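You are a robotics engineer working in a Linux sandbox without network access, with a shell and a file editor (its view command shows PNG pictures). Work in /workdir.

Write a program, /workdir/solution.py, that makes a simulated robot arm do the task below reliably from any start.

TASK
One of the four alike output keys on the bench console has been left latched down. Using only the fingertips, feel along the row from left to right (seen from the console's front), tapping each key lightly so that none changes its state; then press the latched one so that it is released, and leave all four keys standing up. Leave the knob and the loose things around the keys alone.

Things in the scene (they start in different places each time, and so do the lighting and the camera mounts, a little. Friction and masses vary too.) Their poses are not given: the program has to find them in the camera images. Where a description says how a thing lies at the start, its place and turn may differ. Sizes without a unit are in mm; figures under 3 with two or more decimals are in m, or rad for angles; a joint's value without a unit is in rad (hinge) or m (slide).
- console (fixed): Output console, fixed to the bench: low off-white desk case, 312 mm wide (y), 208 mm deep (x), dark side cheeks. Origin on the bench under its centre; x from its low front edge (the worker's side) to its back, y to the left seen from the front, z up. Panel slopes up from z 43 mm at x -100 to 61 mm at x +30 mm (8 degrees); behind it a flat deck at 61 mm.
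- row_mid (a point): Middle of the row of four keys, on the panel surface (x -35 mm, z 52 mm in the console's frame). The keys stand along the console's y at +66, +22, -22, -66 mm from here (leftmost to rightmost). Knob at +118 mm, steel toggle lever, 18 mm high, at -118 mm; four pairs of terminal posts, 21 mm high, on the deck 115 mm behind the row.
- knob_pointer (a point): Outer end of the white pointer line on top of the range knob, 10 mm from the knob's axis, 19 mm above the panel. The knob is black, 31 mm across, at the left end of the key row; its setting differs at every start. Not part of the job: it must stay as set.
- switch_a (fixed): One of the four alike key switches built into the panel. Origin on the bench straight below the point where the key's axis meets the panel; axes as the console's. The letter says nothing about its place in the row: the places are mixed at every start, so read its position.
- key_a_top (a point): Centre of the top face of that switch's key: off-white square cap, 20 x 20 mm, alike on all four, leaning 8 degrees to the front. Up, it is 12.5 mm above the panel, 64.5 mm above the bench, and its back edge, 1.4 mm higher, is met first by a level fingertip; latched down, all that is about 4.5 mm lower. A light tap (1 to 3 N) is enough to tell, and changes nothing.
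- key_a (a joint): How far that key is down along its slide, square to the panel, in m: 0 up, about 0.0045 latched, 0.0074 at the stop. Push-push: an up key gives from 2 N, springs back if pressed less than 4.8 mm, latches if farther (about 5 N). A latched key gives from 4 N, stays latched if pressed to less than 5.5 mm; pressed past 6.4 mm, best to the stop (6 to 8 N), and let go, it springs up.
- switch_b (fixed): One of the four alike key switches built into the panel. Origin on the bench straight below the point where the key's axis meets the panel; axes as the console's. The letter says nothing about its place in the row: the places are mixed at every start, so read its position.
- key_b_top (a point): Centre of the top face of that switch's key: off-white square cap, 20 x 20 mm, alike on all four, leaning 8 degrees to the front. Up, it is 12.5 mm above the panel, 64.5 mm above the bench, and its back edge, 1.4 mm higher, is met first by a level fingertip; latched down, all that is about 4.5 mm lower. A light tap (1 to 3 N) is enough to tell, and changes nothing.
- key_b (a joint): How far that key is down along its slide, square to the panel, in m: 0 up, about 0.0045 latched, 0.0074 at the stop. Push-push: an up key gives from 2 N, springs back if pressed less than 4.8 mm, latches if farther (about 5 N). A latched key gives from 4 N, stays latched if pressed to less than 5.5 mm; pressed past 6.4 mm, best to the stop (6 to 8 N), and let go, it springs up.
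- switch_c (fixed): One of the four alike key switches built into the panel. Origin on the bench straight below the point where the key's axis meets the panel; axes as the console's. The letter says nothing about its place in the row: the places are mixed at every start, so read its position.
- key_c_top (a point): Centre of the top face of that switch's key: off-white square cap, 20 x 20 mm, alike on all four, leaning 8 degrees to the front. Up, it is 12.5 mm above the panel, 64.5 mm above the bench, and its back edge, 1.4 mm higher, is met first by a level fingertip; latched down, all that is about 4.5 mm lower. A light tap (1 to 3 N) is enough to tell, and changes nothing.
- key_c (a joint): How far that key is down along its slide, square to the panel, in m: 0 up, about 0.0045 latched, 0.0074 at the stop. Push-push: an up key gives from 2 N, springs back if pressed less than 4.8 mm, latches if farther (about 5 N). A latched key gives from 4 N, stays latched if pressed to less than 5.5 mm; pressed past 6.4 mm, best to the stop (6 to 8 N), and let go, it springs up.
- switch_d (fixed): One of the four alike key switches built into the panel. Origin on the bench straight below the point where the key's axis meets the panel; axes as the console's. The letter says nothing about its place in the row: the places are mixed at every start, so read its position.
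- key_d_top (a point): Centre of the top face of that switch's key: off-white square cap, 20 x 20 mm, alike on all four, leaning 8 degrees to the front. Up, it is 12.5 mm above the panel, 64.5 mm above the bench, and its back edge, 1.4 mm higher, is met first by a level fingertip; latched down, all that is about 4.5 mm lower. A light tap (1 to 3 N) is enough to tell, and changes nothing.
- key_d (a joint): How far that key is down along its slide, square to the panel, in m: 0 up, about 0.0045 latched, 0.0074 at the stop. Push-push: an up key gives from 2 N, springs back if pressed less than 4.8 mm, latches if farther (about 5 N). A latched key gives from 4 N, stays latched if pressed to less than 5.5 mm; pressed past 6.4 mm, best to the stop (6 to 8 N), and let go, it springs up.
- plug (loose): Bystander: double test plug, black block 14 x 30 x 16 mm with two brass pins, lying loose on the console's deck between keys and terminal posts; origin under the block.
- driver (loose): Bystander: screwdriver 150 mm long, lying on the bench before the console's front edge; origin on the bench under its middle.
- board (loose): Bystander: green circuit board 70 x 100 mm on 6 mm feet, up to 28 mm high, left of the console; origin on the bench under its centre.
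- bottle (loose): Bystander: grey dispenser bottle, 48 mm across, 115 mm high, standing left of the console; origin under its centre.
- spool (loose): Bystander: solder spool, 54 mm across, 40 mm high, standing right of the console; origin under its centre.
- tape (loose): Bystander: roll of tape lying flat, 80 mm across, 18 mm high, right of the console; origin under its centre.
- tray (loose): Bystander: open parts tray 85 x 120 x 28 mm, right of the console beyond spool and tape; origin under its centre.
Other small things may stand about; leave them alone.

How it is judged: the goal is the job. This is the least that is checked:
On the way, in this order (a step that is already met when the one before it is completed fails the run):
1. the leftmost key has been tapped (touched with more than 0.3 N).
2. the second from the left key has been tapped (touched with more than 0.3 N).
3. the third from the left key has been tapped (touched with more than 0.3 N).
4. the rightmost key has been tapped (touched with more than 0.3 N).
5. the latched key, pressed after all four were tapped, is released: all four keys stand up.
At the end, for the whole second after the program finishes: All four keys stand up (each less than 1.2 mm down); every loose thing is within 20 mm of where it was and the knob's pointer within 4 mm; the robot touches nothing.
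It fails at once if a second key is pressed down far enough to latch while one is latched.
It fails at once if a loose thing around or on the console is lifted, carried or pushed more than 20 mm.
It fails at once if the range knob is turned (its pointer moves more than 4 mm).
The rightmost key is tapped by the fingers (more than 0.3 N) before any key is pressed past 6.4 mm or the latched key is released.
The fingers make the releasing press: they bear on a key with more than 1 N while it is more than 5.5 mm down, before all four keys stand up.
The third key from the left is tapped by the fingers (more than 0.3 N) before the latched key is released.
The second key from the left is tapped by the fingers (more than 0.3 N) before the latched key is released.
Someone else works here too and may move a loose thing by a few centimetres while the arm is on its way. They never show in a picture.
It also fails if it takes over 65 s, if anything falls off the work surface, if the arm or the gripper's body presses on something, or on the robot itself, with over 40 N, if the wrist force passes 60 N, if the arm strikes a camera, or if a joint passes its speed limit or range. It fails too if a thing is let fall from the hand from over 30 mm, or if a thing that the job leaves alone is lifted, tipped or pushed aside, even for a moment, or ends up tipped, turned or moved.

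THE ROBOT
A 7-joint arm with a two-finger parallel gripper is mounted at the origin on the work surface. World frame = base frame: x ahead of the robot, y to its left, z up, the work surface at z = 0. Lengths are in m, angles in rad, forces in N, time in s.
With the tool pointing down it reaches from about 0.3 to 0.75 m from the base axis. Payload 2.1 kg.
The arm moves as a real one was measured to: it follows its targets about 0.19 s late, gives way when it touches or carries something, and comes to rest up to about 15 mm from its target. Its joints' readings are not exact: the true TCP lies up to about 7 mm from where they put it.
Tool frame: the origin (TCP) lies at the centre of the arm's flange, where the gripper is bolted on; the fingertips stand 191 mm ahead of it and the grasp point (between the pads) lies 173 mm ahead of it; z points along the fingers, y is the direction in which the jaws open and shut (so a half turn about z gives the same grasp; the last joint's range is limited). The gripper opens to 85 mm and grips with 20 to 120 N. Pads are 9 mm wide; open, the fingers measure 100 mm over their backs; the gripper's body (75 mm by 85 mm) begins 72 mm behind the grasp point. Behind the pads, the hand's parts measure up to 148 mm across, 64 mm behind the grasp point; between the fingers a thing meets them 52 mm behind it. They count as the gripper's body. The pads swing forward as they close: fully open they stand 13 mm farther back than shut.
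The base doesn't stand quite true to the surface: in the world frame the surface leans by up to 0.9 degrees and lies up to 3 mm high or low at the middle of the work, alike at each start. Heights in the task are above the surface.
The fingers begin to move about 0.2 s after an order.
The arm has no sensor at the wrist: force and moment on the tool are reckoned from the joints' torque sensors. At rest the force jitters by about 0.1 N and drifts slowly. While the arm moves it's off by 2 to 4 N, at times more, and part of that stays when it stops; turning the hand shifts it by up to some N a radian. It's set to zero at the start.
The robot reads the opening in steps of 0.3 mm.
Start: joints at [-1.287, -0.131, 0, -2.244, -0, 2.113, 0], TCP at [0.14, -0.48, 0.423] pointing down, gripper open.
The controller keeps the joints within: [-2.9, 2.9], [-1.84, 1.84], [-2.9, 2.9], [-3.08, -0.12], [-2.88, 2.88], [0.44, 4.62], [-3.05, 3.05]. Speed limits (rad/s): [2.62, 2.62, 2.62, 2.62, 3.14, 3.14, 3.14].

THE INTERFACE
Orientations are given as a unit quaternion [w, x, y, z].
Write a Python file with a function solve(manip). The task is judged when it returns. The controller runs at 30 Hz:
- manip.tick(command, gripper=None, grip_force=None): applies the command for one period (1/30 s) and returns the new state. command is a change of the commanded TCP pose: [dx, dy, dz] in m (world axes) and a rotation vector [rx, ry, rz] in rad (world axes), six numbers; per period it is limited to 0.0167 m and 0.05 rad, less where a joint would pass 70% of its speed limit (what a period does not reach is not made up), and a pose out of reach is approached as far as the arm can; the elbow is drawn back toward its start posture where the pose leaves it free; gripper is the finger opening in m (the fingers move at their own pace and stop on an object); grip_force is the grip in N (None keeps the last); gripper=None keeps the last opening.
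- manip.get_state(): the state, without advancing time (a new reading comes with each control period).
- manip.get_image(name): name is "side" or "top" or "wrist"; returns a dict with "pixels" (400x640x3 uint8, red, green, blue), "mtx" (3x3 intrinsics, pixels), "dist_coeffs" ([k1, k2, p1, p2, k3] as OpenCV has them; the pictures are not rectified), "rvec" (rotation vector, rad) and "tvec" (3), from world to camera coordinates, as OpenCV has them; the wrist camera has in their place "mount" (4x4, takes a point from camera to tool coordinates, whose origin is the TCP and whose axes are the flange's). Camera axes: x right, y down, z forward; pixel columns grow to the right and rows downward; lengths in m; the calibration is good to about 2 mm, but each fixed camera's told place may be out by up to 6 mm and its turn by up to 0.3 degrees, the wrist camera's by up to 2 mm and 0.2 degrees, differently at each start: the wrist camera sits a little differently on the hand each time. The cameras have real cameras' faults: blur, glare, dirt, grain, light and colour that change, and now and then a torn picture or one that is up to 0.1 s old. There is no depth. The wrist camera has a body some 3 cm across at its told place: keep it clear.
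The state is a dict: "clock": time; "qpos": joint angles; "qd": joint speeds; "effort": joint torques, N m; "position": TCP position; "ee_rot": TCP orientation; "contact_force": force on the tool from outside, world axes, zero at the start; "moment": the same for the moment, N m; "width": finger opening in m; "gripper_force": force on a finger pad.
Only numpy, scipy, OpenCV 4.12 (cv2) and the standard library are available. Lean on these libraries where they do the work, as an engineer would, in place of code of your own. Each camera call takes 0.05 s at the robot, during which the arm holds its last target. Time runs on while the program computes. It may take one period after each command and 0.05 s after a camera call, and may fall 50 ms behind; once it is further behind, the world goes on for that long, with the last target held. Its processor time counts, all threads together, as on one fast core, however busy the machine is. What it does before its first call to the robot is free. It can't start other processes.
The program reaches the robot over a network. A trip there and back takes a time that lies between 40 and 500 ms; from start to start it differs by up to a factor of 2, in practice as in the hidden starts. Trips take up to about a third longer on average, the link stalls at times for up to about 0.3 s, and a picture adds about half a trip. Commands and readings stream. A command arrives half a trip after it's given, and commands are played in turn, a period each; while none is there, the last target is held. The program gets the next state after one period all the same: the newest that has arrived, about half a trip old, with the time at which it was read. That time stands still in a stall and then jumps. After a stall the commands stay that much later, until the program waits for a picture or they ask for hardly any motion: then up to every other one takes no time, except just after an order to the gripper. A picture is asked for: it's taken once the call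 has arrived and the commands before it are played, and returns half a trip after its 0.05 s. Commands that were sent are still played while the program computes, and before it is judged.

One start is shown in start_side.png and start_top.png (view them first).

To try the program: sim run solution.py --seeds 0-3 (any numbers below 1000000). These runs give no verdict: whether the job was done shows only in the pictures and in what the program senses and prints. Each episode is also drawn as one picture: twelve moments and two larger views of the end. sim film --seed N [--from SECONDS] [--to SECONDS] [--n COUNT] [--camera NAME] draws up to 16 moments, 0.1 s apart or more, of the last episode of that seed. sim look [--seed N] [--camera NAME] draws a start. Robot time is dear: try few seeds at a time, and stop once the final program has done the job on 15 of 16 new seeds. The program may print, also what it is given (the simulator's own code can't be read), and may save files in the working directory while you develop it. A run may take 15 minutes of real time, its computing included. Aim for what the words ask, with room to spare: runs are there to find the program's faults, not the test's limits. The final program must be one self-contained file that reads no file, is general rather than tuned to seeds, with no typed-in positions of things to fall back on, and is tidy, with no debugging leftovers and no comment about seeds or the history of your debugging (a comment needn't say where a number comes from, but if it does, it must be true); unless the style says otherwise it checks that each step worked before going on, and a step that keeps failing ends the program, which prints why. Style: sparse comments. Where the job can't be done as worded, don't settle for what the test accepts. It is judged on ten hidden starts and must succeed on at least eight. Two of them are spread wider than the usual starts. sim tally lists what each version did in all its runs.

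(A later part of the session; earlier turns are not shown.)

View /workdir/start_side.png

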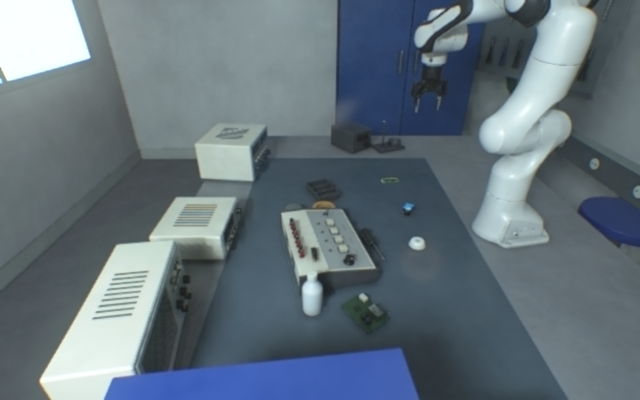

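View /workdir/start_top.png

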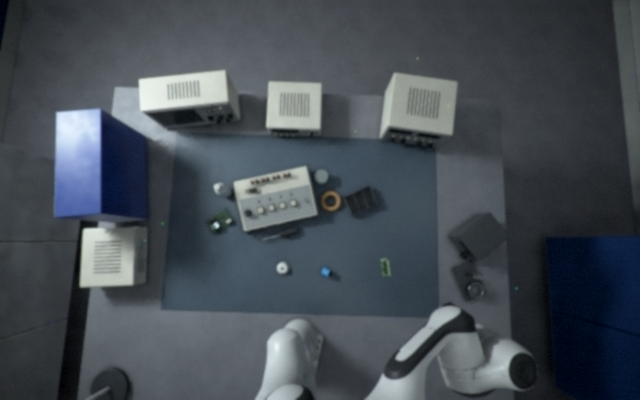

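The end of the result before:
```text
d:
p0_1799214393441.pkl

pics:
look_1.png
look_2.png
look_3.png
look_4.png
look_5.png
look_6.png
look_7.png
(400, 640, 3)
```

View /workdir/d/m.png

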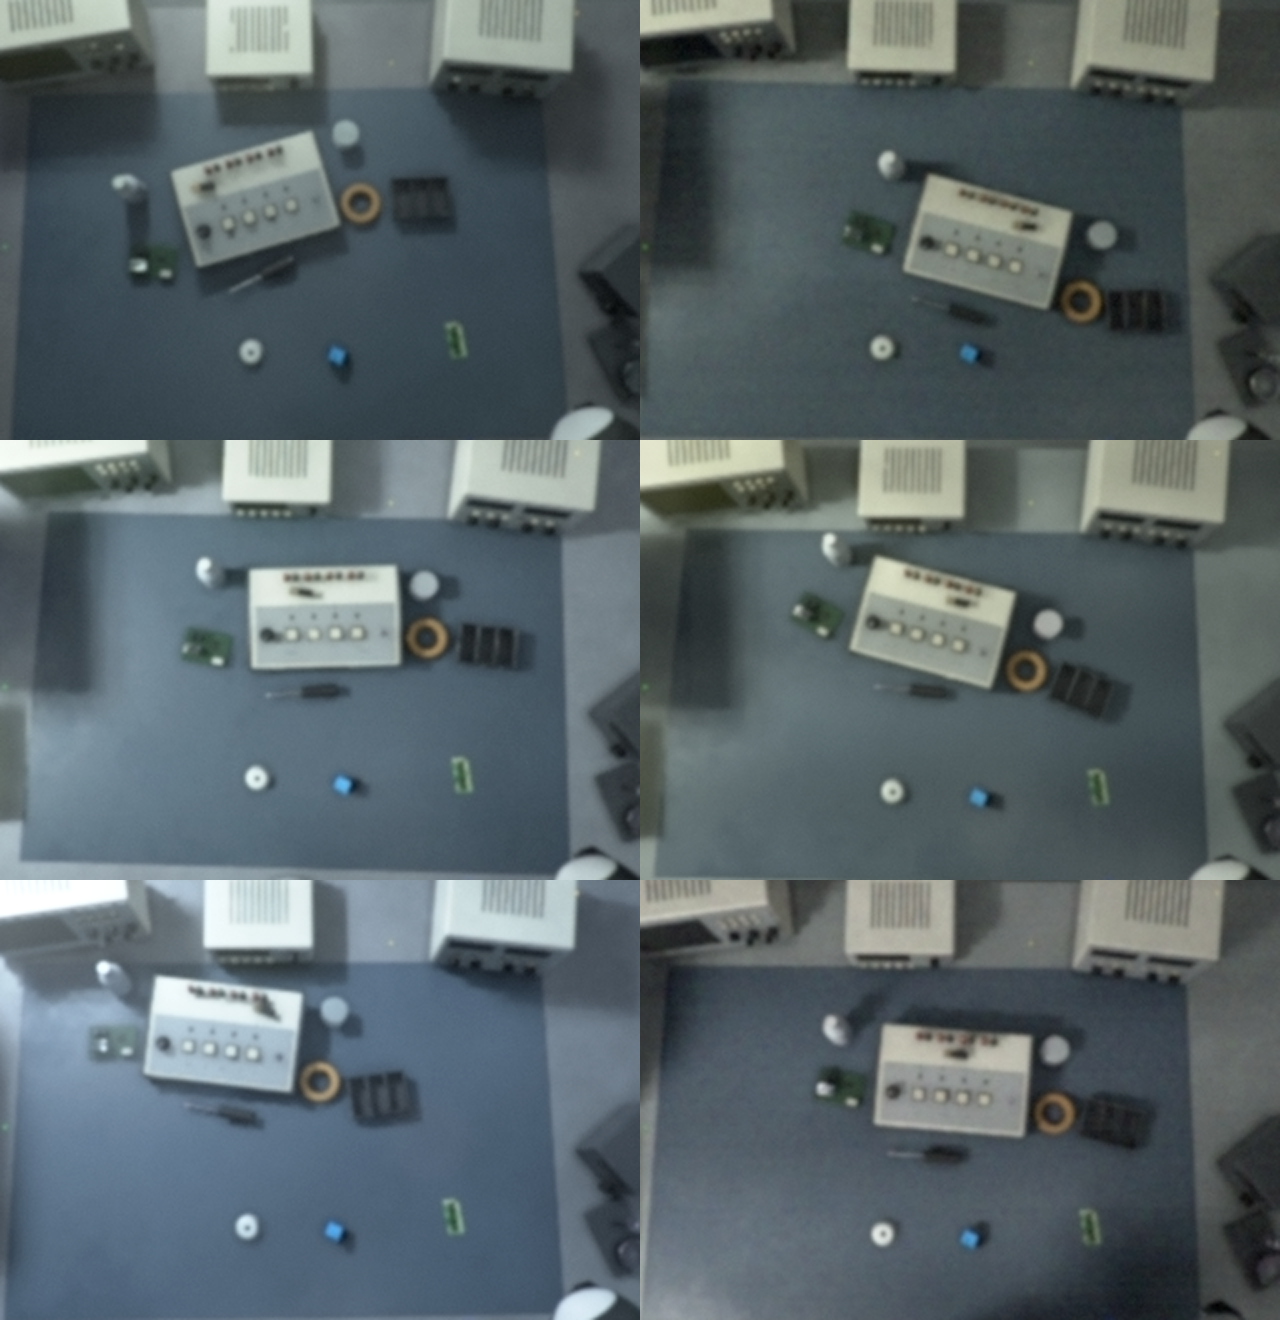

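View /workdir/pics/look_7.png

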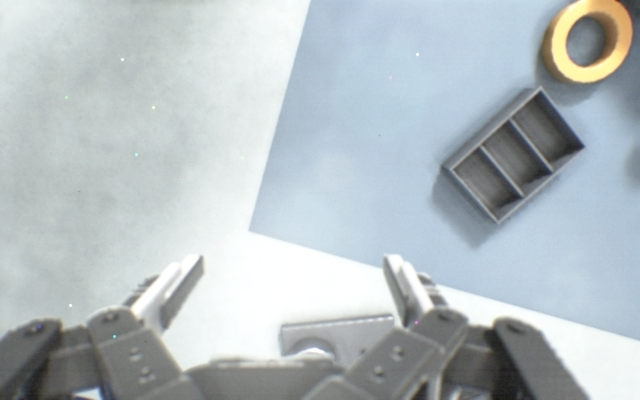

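```bash
cd /workdir; cat > lib.py <<'E'
import cv2
import numpy as np
from scipy.spatial.transform import Rotation as Rot

DT = 1 / 30
TIP = 0.191
SLOPE = np.radians(8)
KEY_Y = np.array([0.066, 0.022, -0.022, -0.066])
ROW_X, ROW_Z = -0.035, 0.052

def console_template(res, yaw):
    half = int(0.215 / res)
    u = np.arange(-half, half + 1) * res
    wx, wy = np.meshgrid(u, u, indexing="ij")
    x = np.cos(yaw) * wx + np.sin(yaw) * wy
    y = -np.sin(yaw) * wx + np.cos(yaw) * wy
    img = np.full(x.shape, 0.3, np.float32)
    img[(abs(x) < 0.102) & (abs(y) < 0.152)] = 0.9
    img[(x > -0.092) & (x < 0.024) & (abs(y) < 0.143)] = 0.72
    img[np.hypot(x - ROW_X, y - 0.118) < 0.017] = 0.1
    for ky in KEY_Y:
        img[(abs(x - ROW_X) < 0.01) & (abs(y - ky) < 0.01)] = 1.0
        img[(abs(x - ROW_X - 0.115) < 0.007) & (abs(y - ky) < 0.016)] = 0.25
    mask = (abs(x) < 0.124) & (abs(y) < 0.172)
    return cv2.GaussianBlur(img, (0, 0), 1.0), mask.astype(np.float32)

def find_console(shot):
    res = 0.004
    xs, ys = np.arange(0.1, 1.0, res), np.arange(-0.6, 0.6, res)
    gx, gy = np.meshgrid(xs, ys, indexing="ij")
    pts = np.stack([gx, gy, np.full_like(gx, 0.056)], -1).reshape(-1, 3)
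    uv = cv2.projectPoints(pts, shot["rvec"], shot["tvec"], shot["mtx"], shot["dist_coeffs"])[0]
    grey = cv2.cvtColor(shot["pixels"], cv2.COLOR_RGB2GRAY).astype(np.float32) / 255
    plan = cv2.remap(grey, uv.reshape(*gx.shape, 2).astype(np.float32), None, cv2.INTER_LINEAR, borderMode=cv2.BORDER_REPLICATE)
    best = (-1, None, None)
    for yaw in np.radians(np.arange(-60, 61, 3)):
        tpl, mask = console_template(res, yaw)
        score = np.nan_to_num(cv2.matchTemplate(plan, tpl, cv2.TM_CCOEFF_NORMED, mask=mask), posinf=0)
        _, top, _, (j, i) = cv2.minMaxLoc(score)
        if top > best[0]:
            h = len(tpl) // 2
            best = (top, np.array([xs[i + h], ys[j + h]]), yaw)
    return best
E
python3 -c "
from lib import *
import pickle,glob,time
d=pickle.load(open(glob.glob('d/p0*')[0],'rb'));s=d['top']
t=time.process_time();print(find_console(s),time.process_time()-t)
for i in range(1,7):
    s['pixels']=cv2.imread('pics/look_%d.png'%i)[...,::-1].copy();print(find_console(s))
"
```

```text
(0.8801945447921753, array([ 0.496, -0.08 ]), np.float64(-0.3141592653589793)) 0.385026593
(0.8314889669418335, array([0.58 , 0.056]), np.float64(0.2617993877991494))
(0.8909171223640442, array([ 0.488, -0.128]), np.float64(-0.2617993877991494))
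(0.9004325270652771, array([ 0.62 , -0.084]), np.float64(0.0))
(0.8590612411499023, array([ 0.612, -0.02 ]), np.float64(-0.2617993877991494))
(0.885739266872406, array([0.668, 0.12 ]), np.float64(-0.10471975511965978))
(0.8903382420539856, array([ 0.572, -0.06 ]), np.float64(-0.10471975511965978))
```

```bash
cd /workdir; cat > arm0.py <<'E'

import pickle, time
class Arm:
    def __init__(s, m):
        s.m=m; s.state=m.get_state(); s.p=s.state['position'].copy(); s.R=s.rot(); s.log=[]; s.tag=''; s.shots=[]
    def rot(s): return Rot.from_quat(np.roll(s.state['ee_rot'],-1))
    def tip(s): return s.state['position']+s.rot().apply([0,0,TIP])
    def ctip(s): return s.p+s.R.apply([0,0,TIP])
    def step(s,tip=None,R=None,**k):
        if tip is None: tip=s.ctip()
        if R is None: R=s.R
        p=tip-R.apply([0,0,TIP])
        s.state=s.m.tick(np.r_[p-s.p,(R*s.R.inv()).as_rotvec()],**k); s.p,s.R=p,R
        s.log.append(dict(s.state,ctip=tip,tip=s.tip(),tag=s.tag,rerr=(s.rot()*s.R.inv()).as_rotvec()))
    def move(s,tip,R,T):
        t0,R0=s.ctip(),s.R; rv=(R*R0.inv()).as_rotvec(); n=int(T/DT)
        for i in range(1,n+1):
            a=i/n; a=a*a*(3-2*a)
            s.step(t0+a*(tip-t0),Rot.from_rotvec(a*rv)*R0)
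    def wait(s,T):
        for i in range(int(T/DT)): s.step()
    def shot(s,n):
        im=s.m.get_image(n); s.state=s.m.get_state(); s.shots.append((n,im,s.state,s.tag)); return im
E
cat lib.py arm0.py > p1.py; cat >> p1.py <<'E'
def solve(m):
    np.set_printoptions(precision=4,suppress=True)
    a=Arm(m)
    sc,xy,yaw=find_console(a.shot('top')); print(sc,xy,yaw)
    C=Rot.from_euler('z',yaw); P=C*Rot.from_euler('y',-SLOPE); R=P*Rot.from_euler('x',np.pi)
    row=np.r_[xy,0]+C.apply([ROW_X,0,ROW_Z])
    a.step(gripper=0.0,grip_force=40)
    for off,T in [([0,0,.10],2.8),([0,0,.05],1),([0,.066,.04],1),([0,.022,.04],.8),([0,-.022,.04],.8),([0,-.066,.04],.8),([0,0,.06],1)]:
        a.tag='move'
        a.move(row+P.apply(off),R,T); a.tag='wait';a.wait(1.2); a.shot('wrist')
        print(a.state['clock'],a.tip()-a.ctip(),a.log[-1]['rerr'],a.state['contact_force'],a.state['width'])
    a.shot('side');a.shot('top')
    for v in (.004,.01):
        a.tag='down'
        for i in range(int(.02/v/DT)): a.step(a.ctip()+P.apply([0,0,-v*DT]))
        a.tag='wait';a.wait(1); a.tag='up'; a.move(row+P.apply([0,0,.06]),R,.7); a.tag='wait'; a.wait(.7)
    pickle.dump(dict(log=a.log,shots=a.shots,row=row,yaw=yaw),open('d/p1_%d.pkl'%int(xy[0]*1000),'wb'))
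E
sim run p1.py --seeds 0-1; ls d
cat > plot.py <<'E'
import cv2,numpy as np
def plot(t,rows,fn,W=1500,H=230):
    out=[]
    for name,Y in rows:
        Y=np.array(Y,float).reshape(len(t),-1); im=np.full((H,W,3),255,np.uint8)
        lo,hi=np.nanmin(Y),np.nanmax(Y)+1e-9
        X=lambda t_:60+(t_-t[0])/(t[-1]-t[0])*(W-70); Z=lambda y:H-15-(y-lo)/(hi-lo)*(H-30)
        st=10**np.floor(np.log10((hi-lo)/2)); st*= 5 if (hi-lo)/st>16 else 2 if (hi-lo)/st>8 else 1
        for y in np.arange(np.ceil(lo/st)*st,hi,st):
            cv2.line(im,(60,int(Z(y))),(W,int(Z(y))),(220,)*3); cv2.putText(im,'%.4g'%round(y,6),(2,int(Z(y))+4),0,.4,(0,0,0))
        for x in np.arange(np.ceil(t[0]),t[-1]):
            cv2.line(im,(int(X(x)),0),(int(X(x)),H),(220,)*3); cv2.putText(im,'%d'%x,(int(X(x)),H-2),0,.4,(0,0,0))
        for k in range(Y.shape[1]):
            cv2.polylines(im,[np.c_[X(t),Z(Y[:,k])].astype(np.int32)],False,[(0,0,255),(0,160,0),(255,0,0),(0,0,0),(200,0,200),(0,160,200),(160,160,0)][k],1,cv2.LINE_AA)
        cv2.putText(im,name,(70,14),0,.5,(0,0,0)); out.append(im)
    cv2.imwrite(fn,np.vstack(out))
E
python3 -c "
from plot import *
import pickle,glob
ims=[]
for n,f in enumerate(sorted(glob.glob('d/p1*'))):
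    d=pickle.load(open(f,'rb'));L=d['log'];g=lambda k:np.array([l[k] for l in L])[85:]
    plot(g('clock'),[('tip-cmd',np.clip((g('tip')-g('ctip'))*1e3,-20,20)),('z',np.c_[g('tip')[:,2],g('ctip')[:,2]]*1e3),('F',g('contact_force')),('M',g('moment')),('qd',np.clip(g('qd'),-.05,.05))],'d/pl%d.png'%n)
    ims.append(np.vstack([d['shots'][i][1]['pixels'][...,::-1] for i in (1,2,3)]))
cv2.imwrite('d/m.png',np.hstack(ims))
"
```

View /workdir/d/m.png

View /workdir/d/pl0.png

```text
seed 0: ran (33.41 s, 0.36 s of it while the program computed)
  peaks (forces smoothed over 0.04 s; joint_speed as a share of its limit): {'wrist_N': 0.65, 'joint_speed': 0.18}
  printed:
    0.8801945447921753 [ 0.496 -0.08 ] -0.3141592653589793
    4.9083 [-0.004   0.0012  0.0002] [0.0083 0.0088 0.0071] [-5.4321 -0.8527 -1.6955] 0.0
    7.3667 [-0.0006  0.001   0.0005] [0.0101 0.0113 0.0067] [-4.7853 -0.4559 -1.4838] 0.0
    9.925 [-0.0043  0.0005  0.0006] [0.0074 0.0115 0.0061] [-5.3964 -1.8818 -0.918 ] 0.0
    12.2333 [ 0.0034  0.0019 -0.0027] [ 0.0034  0.0166 -0.0119] [-5.4007 -1.1605 -2.4082] 0.0
    14.525 [ 0.0042 -0.0005 -0.0042] [-0.0055  0.0197 -0.0057] [-6.6059 -0.9978 -0.7889] 0.0
    16.85 [ 0.004  -0.0013 -0.0042] [-0.0047  0.0208 -0.0051] [-4.2294 -0.1204 -1.4769] 0.0
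    19.4333 [ 0.0068 -0.0018 -0.0054] [-0.0032 -0.0127  0.0136] [-5.1647 -1.9005 -2.3136] 0.0
seed 1: ran (32.81 s, 0.36 s of it while the program computed)
  peaks (forces smoothed over 0.04 s; joint_speed as a share of its limit): {'wrist_N': 0.79, 'joint_speed': 0.24}
  printed:
    0.8605534434318542 [0.576 0.072] 0.2617993877991494
    4.8333 [-0.0041  0.0011  0.0004] [ 0.009   0.0102 -0.0105] [-0.2456  6.2167 -0.5217] 0.0
    7.2667 [-0.0023  0.0001 -0.0005] [0.0065 0.0128 0.0077] [0.2448 5.6365 0.4571] 0.0
    9.7667 [0.0006 0.0003 0.0018] [0.0054 0.0137 0.0065] [0.1665 5.4742 1.2997] 0.0
    12.0333 [-0.0021 -0.001   0.0015] [-0.0103  0.0101 -0.0067] [ 2.2796  5.1445 -0.1678] 0.0
    14.2917 [-0.0039 -0.0012  0.0009] [-0.0111  0.0069 -0.0062] [0.8212 5.787  0.4814] 0.0
    16.5833 [-0.0019 -0.0011  0.0006] [-0.0115 -0.0022 -0.0067] [-0.0109  4.7324  0.1213] 0.0
    19.0583 [ 0.0109  0.002  -0.0044] [ 0.0114 -0.0145  0.0075] [0.6526 4.4099 0.9522] 0.0
seed 0 drawn, picture: /workdir/pics/film_3_0.png
seed 1 drawn, picture: /workdir/pics/film_3_1.png
2 run
m.png
p0_1799214393441.pkl
p1_496.pkl
p1_576.pkl
```

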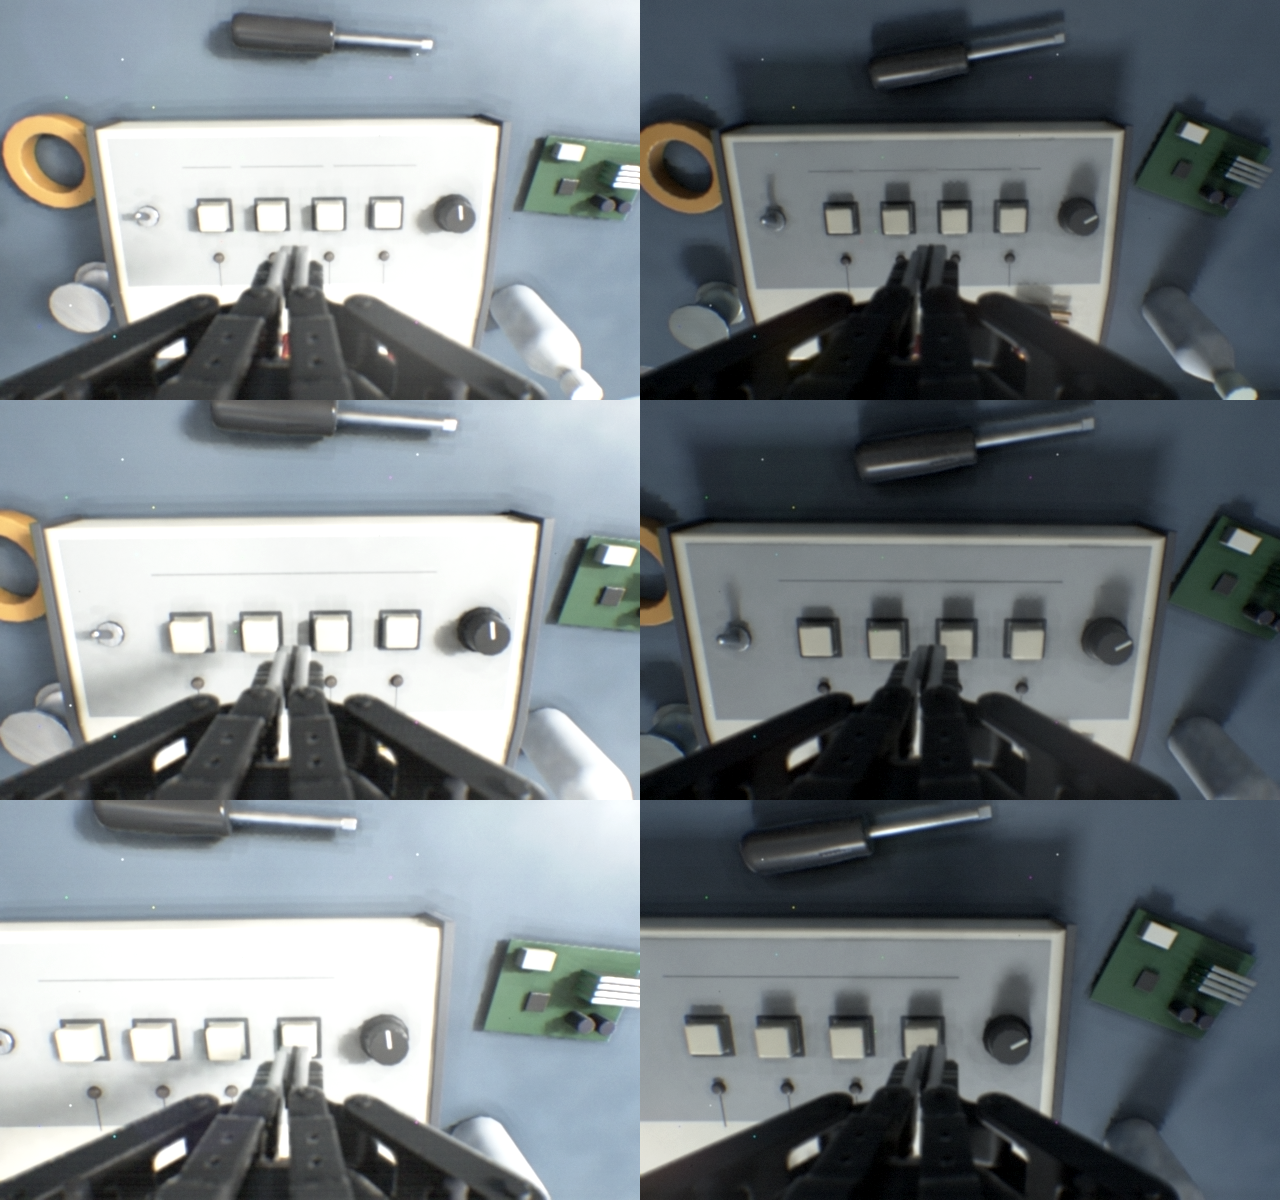

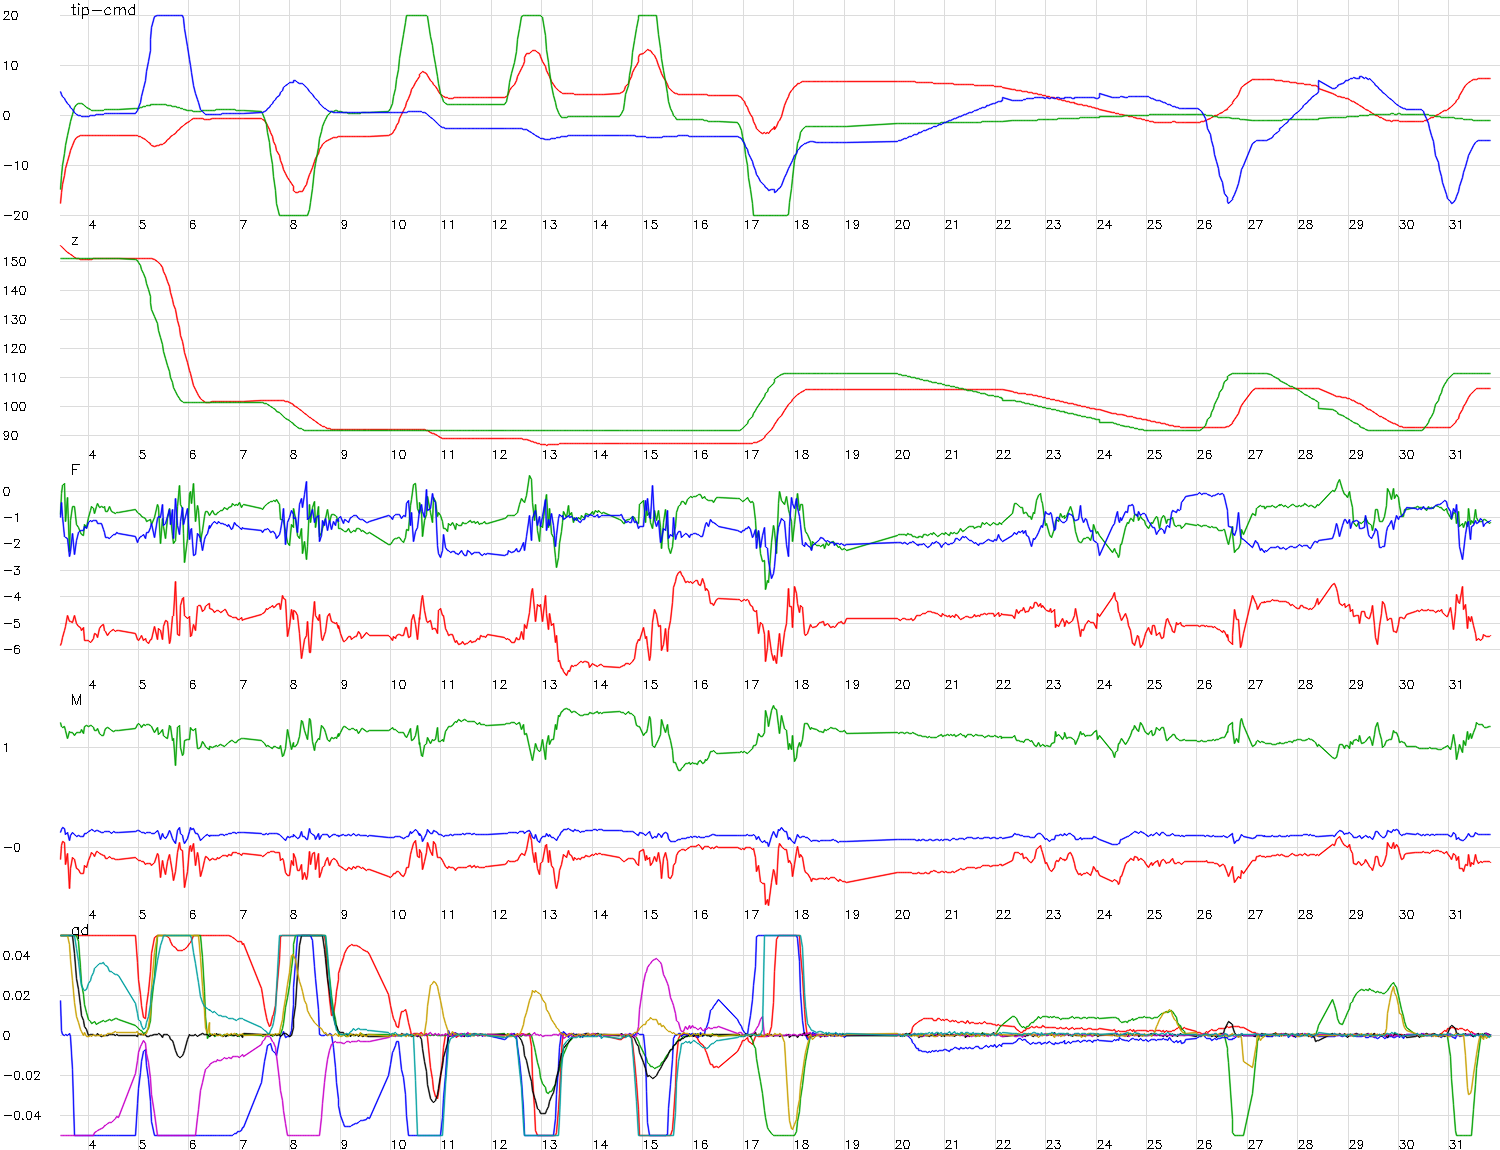

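```bash
cd /workdir; cat > an1.py <<'E'
from plot import *
from lib import *
import pickle,glob
np.set_printoptions(precision=3,suppress=True,linewidth=150)
ims=[]
for n,f in enumerate(sorted(glob.glob('d/p1*'))):
    d=pickle.load(open(f,'rb'));L=d['log'];g=lambda k:np.array([l[k] for l in L])[110:]
    R=Rot.from_quat(np.roll(g('ee_rot'),-1,1))
    F=R.inv().apply(g('contact_force'));M=R.inv().apply(g('moment'))
    Mt=M-np.cross([0,0,TIP],F)
    W=np.c_[F,Mt];print(W.mean(0),W.std(0));print(np.corrcoef(W.T)); print('M',M.std(0),np.corrcoef(F[:,0],M[:,1])[0,1])
    W-=W.mean(0)
    for idx in ([3,4,5],[0,1,3,4,5]):
        c=np.linalg.lstsq(W[:,idx],W[:,2],rcond=None)[0];r=W[:,2]-W[:,idx]@c;print(c,r.std())
    s=d['shots'][1][1];T=np.linalg.inv(s['mount']);p=T@[0,0,TIP,1];print(s['mount'],s['mtx']@p[:3]/p[2])
    for i in (1,2):
        s=d['shots'][i][1]
        im=cv2.resize(s['pixels'][180:280,150:450,::-1],None,fx=5,fy=5,interpolation=cv2.INTER_CUBIC)
        for q in ([-.0045,0],[-.0045,.0075],[-.0045,-.0075]):
            p=T@[*q,TIP,1];u=s['mtx']@p[:3]/p[2];cv2.circle(im,(int((u[0]-149.5)*5),int((u[1]-179.5)*5)),3,(0,0,255),-1)
        ims.append(im)
cv2.imwrite('d/m.png',np.vstack(ims))
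E
python3 an1.py
```

View /workdir/d/m.png

View /workdir/pics/film_3_1.png

```text
[-4.551  2.548  0.818  0.029 -0.146 -0.179] [0.603 0.655 0.593 0.035 0.026 0.027]
[[ 1.    -0.358  0.123 -0.253 -0.67   0.949]
 [-0.358  1.    -0.035  0.509  0.168 -0.099]
 [ 0.123 -0.035  1.    -0.757 -0.478  0.11 ]
 [-0.253  0.509 -0.757  1.     0.523 -0.152]
 [-0.67   0.168 -0.478  0.523  1.    -0.643]
 [ 0.949 -0.099  0.11  -0.152 -0.643  1.   ]]
M [0.111 0.1   0.027] 0.9807424799264675
[-11.275  -4.8    -2.827] 0.3796438089056393
[  1.257   0.763 -18.106   1.381 -25.451] 0.2779710247771203
[[-0.     0.967  0.255 -0.073]
 [-1.    -0.     0.001 -0.014]
 [ 0.001 -0.255  0.967  0.02 ]
 [ 0.     0.     0.     1.   ]] [293.235 253.084   1.   ]
[ 2.232 -4.876 -0.099 -0.782 -0.609 -0.437] [0.641 0.728 0.546 0.118 0.116 0.059]
[[ 1.    -0.042  0.085 -0.028 -0.925 -0.289]
 [-0.042  1.    -0.072  0.988 -0.009  0.948]
 [ 0.085 -0.072  1.     0.032 -0.432 -0.107]
 [-0.028  0.988  0.032  1.    -0.059  0.942]
 [-0.925 -0.009 -0.432 -0.059  1.     0.225]
 [-0.289  0.948 -0.107  0.942  0.225  1.   ]]
M [0.029 0.047 0.059] 0.31962313845819945
[ 2.145 -1.396 -4.422] 0.4896369187784966
[ -1.821  -0.451   4.287 -10.528  -4.857] 0.15748760291844796
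[[-0.     0.967  0.255 -0.073]
 [-1.    -0.     0.001 -0.014]
 [ 0.001 -0.255  0.967  0.02 ]
 [ 0.     0.     0.     1.   ]] [293.236 253.085   1.   ]
```

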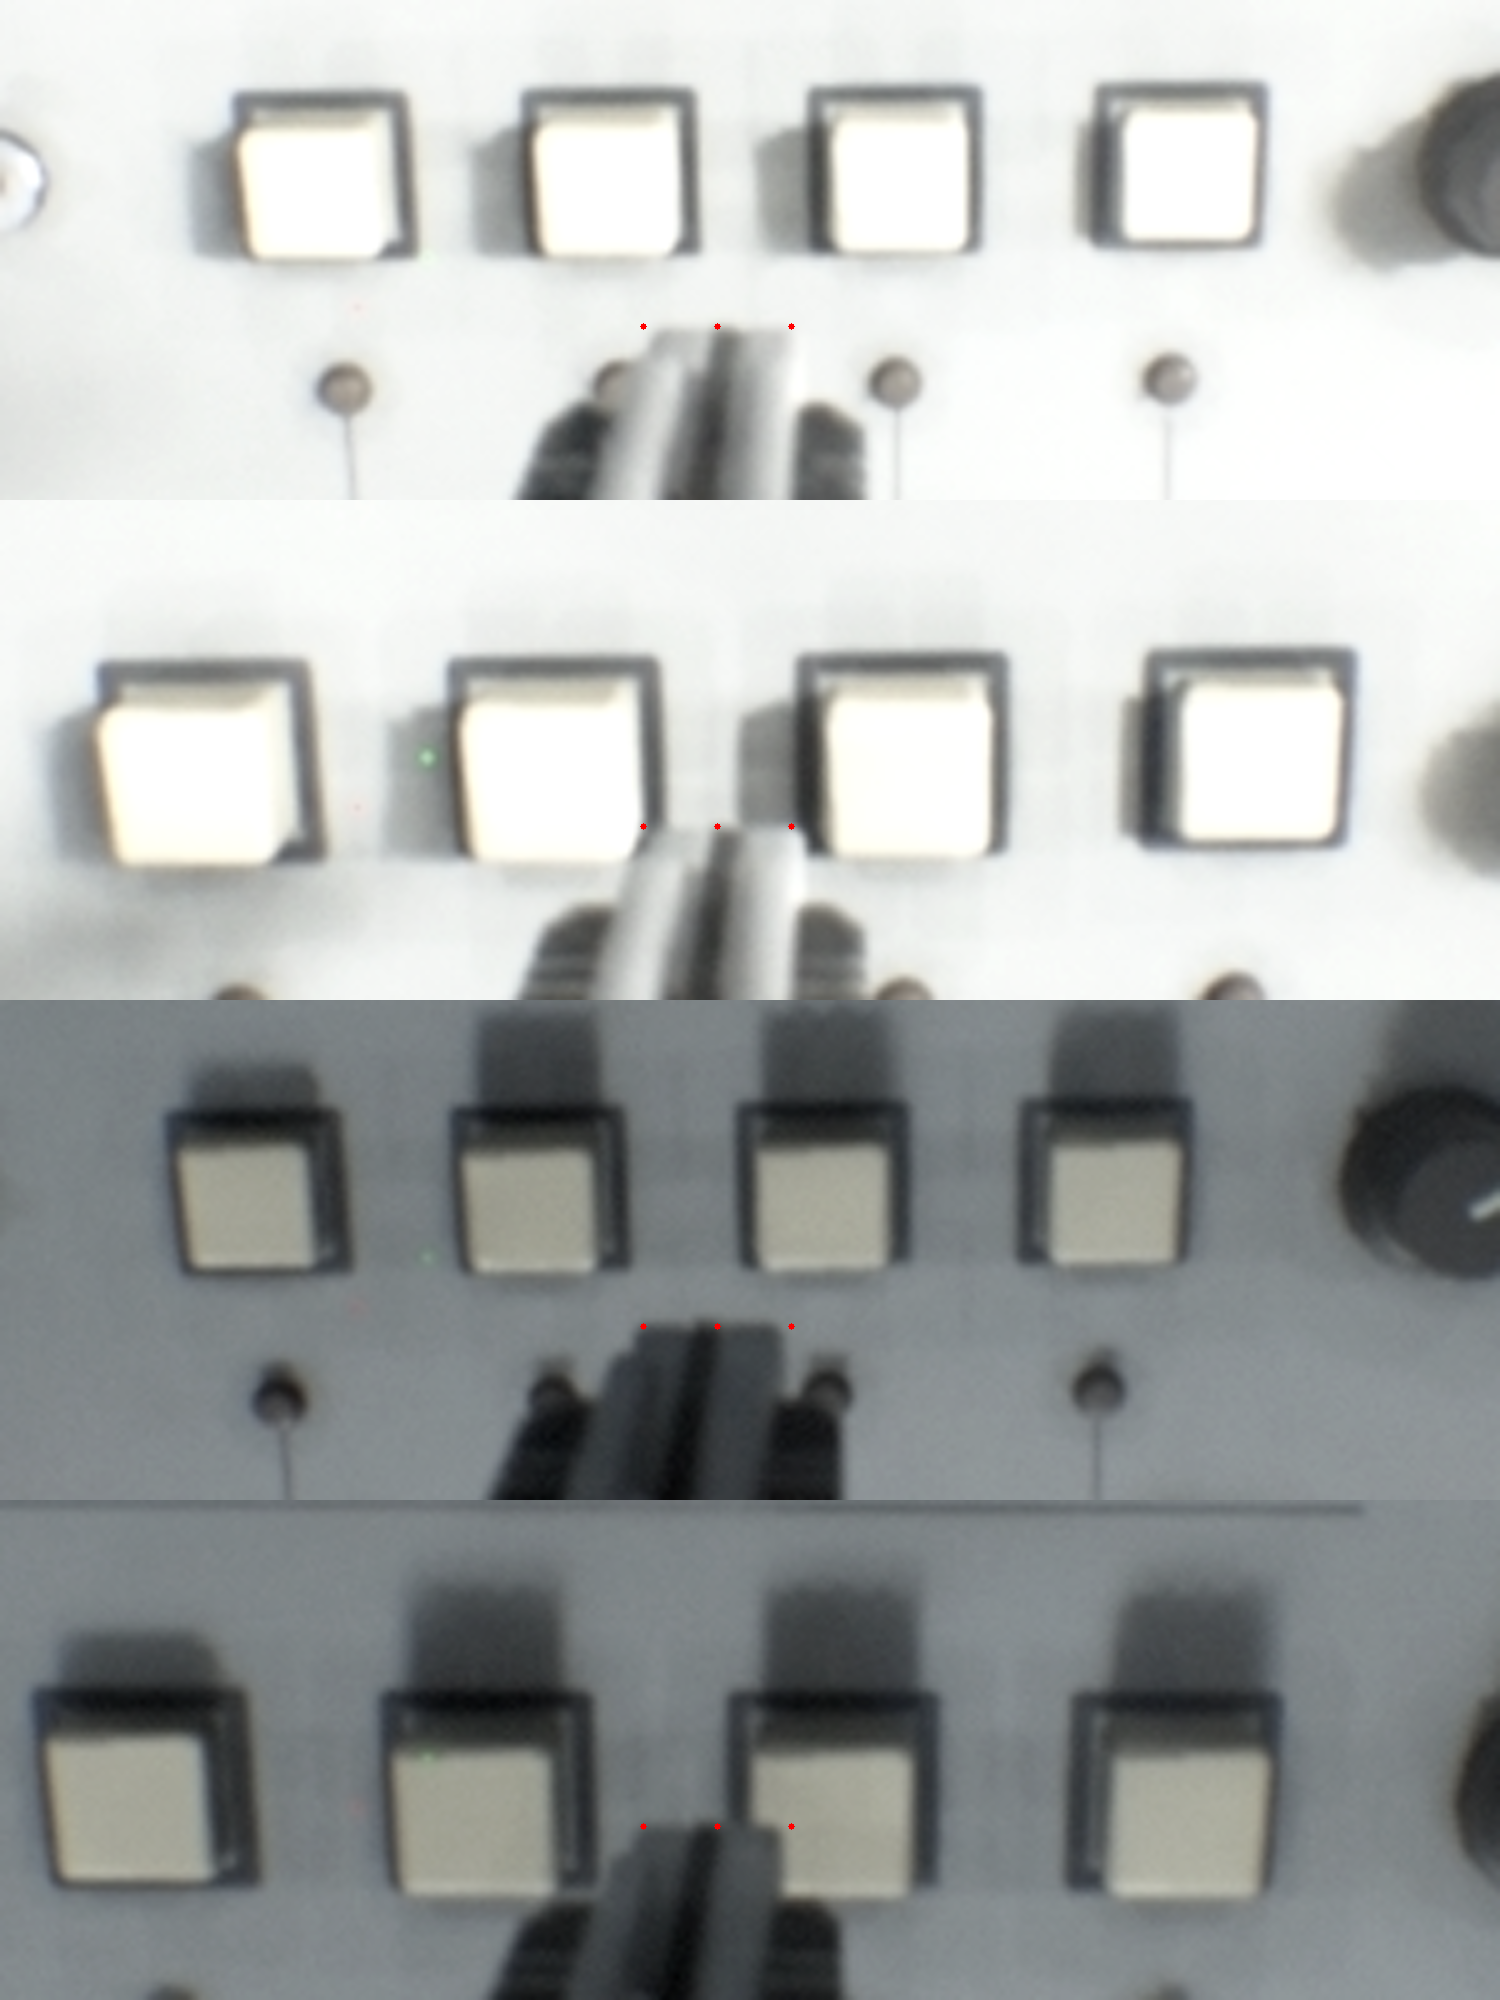

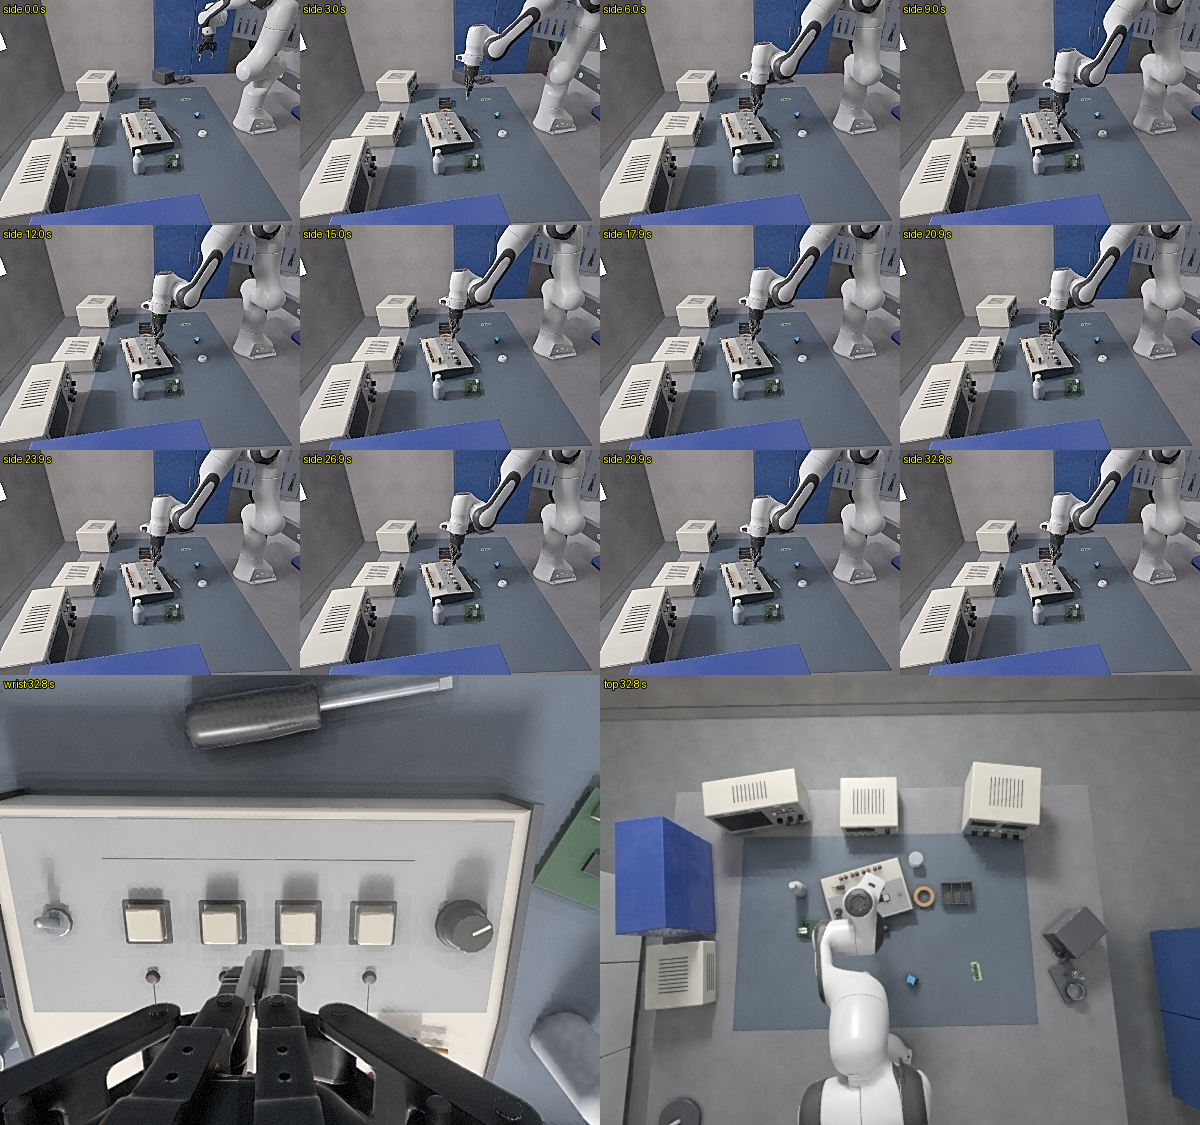

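```bash
cd /workdir; cat >> lib.py <<'E'

KEY_UP, LATCH_DROP = 0.0125, 0.0045
CAP, BEZEL, BEZEL_Z = 0.010, 0.0135, 0.0015

class Row:
    """Frame on the panel at the middle of the key row: x up the slope, y left, z along the keys' slides."""

    def __init__(self, origin, yaw):
        self.origin, self.yaw = origin, yaw
        self.rot = Rot.from_euler("ZY", [yaw, -SLOPE])
        self.hand = self.rot * Rot.from_euler("x", np.pi)

    def world(self, p):
        return self.origin + self.rot.apply(p)

    def local(self, p):
        return self.rot.apply(p - self.origin, inverse=True)

def key_template(eye, height, res):
    fine, half = 4, int(0.017 / res)
    n = (2 * half + 1) * fine
    def square(size, z):
        corners = size * np.array([[1, 1], [1, -1], [-1, -1], [-1, 1]])
        seen = eye[:2] + (corners - eye[:2]) * (eye[2] - BEZEL_Z) / (eye[2] - z)
        return np.round(seen[:, ::-1] / res * fine + (n - 1) / 2).astype(np.int32)
    img = np.full((n, n), 0.7, np.float32)
    cv2.fillConvexPoly(img, square(BEZEL, BEZEL_Z), 0.15)
    cv2.fillConvexPoly(img, cv2.convexHull(np.vstack([square(CAP, BEZEL_Z), square(CAP, height)])), 0.5)
    cv2.fillConvexPoly(img, square(CAP, height), 1.0)
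    img = cv2.resize(img, None, fx=1 / fine, fy=1 / fine, interpolation=cv2.INTER_AREA)
    return cv2.GaussianBlur(img, (0, 0), 1.2)

def fit_row(shot, cam_pos, cam_rot, row):
    res, reach = 0.0005, np.array([0.06, 0.13])
    grey = cv2.undistort(cv2.cvtColor(shot["pixels"], cv2.COLOR_RGB2GRAY), shot["mtx"], shot["dist_coeffs"]).astype(np.float32)
    size = np.round(2 * reach / res).astype(int) + 1
    for _ in range(3):
        axes = np.vstack([row.rot.apply([[0, res, 0], [res, 0, 0]]), row.world([*-reach, BEZEL_Z]) - cam_pos])
        warp = shot["mtx"] @ cam_rot.apply(axes, inverse=True).T
        plan = cv2.warpPerspective(grey, warp, (size[1], size[0]), flags=cv2.INTER_LINEAR | cv2.WARP_INVERSE_MAP)
        maps = []; both=[]
        for y in KEY_Y:
            eye = row.local(cam_pos) - [0, y, 0]
            both.append([cv2.matchTemplate(plan, key_template(eye, h, res), cv2.TM_CCOEFF_NORMED) for h in (KEY_UP, KEY_UP - LATCH_DROP)])
            score = np.maximum(*both[-1])
            i, j = np.array(score.shape) // 2 + [0, round(y / res)]
            maps.append(score[i - 80:i + 81, j - 80:j + 81])
        slack = 12
        joint = sum(cv2.dilate(m, np.ones((2 * slack + 1,) * 2)) for m in maps)+0.2*sum(maps)
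        i, j = np.unravel_index(joint[slack:-slack, slack:-slack].argmax(), np.array(joint.shape) - 2 * slack)
        found, scores = [], []
        for y, m in zip(KEY_Y, maps):
            win = m[i:i + 2 * slack + 1, j:j + 2 * slack + 1]
            from scipy import ndimage
            peak = ndimage.center_of_mass(np.maximum(win - win.max() + 0.05, 0))
            found.append((np.add(peak, [i, j]) - 80) * res + [0, y])
            scores.append(win.max())
        found = np.array(found)
        along, mid = np.polyfit(KEY_Y, found, 1)
        misfit = np.abs(found - mid - np.outer(KEY_Y, along)).max()
        centre = cam_pos + (row.world([*mid, BEZEL_Z]) - cam_pos) / np.hypot(*along)
        row = Row(centre - row.rot.apply([0, 0, BEZEL_Z]), row.yaw - np.arctan2(*along))
    return row, np.array(scores), misfit
E
cat > an2.py <<'E'
from lib import *
import pickle,glob,time
np.set_printoptions(precision=2,suppress=True,linewidth=150)
for f in sorted(glob.glob('d/p1*')):
    d=pickle.load(open(f,'rb'));r0=Row(d['row'],d['yaw'])
    for n,s,st,_ in d['shots']:
        if n!='wrist':continue
        R=Rot.from_quat(np.roll(st['ee_rot'],-1));t=time.process_time()
        r,sc,mf=fit_row(s,st['position']+R.apply(s['mount'][:3,3]),R*Rot.from_matrix(s['mount'][:3,:3]),r0)
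        print(r0.local(r.origin)*1e3,np.degrees(r.yaw-r0.yaw).round(2),sc,round(mf*1e3,2),round(time.process_time()-t,3))
    L=d['log'];g=lambda k:np.array([l[k] for l in L])[480:]
from plot import *
e=g('effort');plot(g('clock'),[('z',np.c_[g('tip')[:,2],g('ctip')[:,2]]*1e3),('F',g('contact_force')-g('contact_force')[0]),('e',e-e[0]),('q',g('qpos')-g('qpos')[0]),('dz',np.clip(np.gradient(g('tip')[:,2])*3e4,-15,5))],'d/pl0.png')
print(g('qpos')[0])
E
python3 an2.py
```

View /workdir/d/pl0.png

```text
[ 3.29 -1.19  2.31] 1.16 [0.85 0.82 0.8  0.8 ] 0.1 0.143
[ 3.22 -0.8   2.11] 1.21 [0.86 0.82 0.81 0.8 ] 0.13 0.055
[2.02 0.04 2.78] 1.26 [0.6  0.74 0.83 0.86] 0.35 0.055
[ 2.89 -0.58  2.16] 1.29 [0.86 0.72 0.77 0.88] 0.28 0.059
[ 3.41 -1.22  2.14] 1.23 [0.87 0.82 0.73 0.78] 0.32 0.057
[ 3.96 -1.54  1.83] 0.97 [0.83 0.8  0.82 0.69] 0.18 0.055
[ 3.26 -0.52  2.  ] 1.2 [0.87 0.83 0.83 0.83] 0.09 0.058
[  7.32 -10.15   1.67] -0.07 [0.89 0.89 0.88 0.9 ] 0.13 0.057
[ 6.94 -9.88  1.55] 0.01 [0.89 0.8  0.87 0.9 ] 0.25 0.056
[ 5.96 -9.05  1.75] 0.28 [0.61 0.9  0.91 0.9 ] 0.29 0.059
[ 6.73 -9.67  1.38] 0.07 [0.89 0.45 0.89 0.9 ] 0.43 0.056
[  7.28 -10.05   1.25] -0.02 [0.9  0.89 0.36 0.89] 0.21 0.057
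[  7.75 -10.35   0.88] -0.25 [0.91 0.9  0.89 0.46] 0.4 0.059
[ 7.13 -9.66  1.33] -0.01 [0.89 0.9  0.88 0.89] 0.1 0.056
[ 0.07  0.1   0.04 -2.37  0.06  2.63 -0.21]
```

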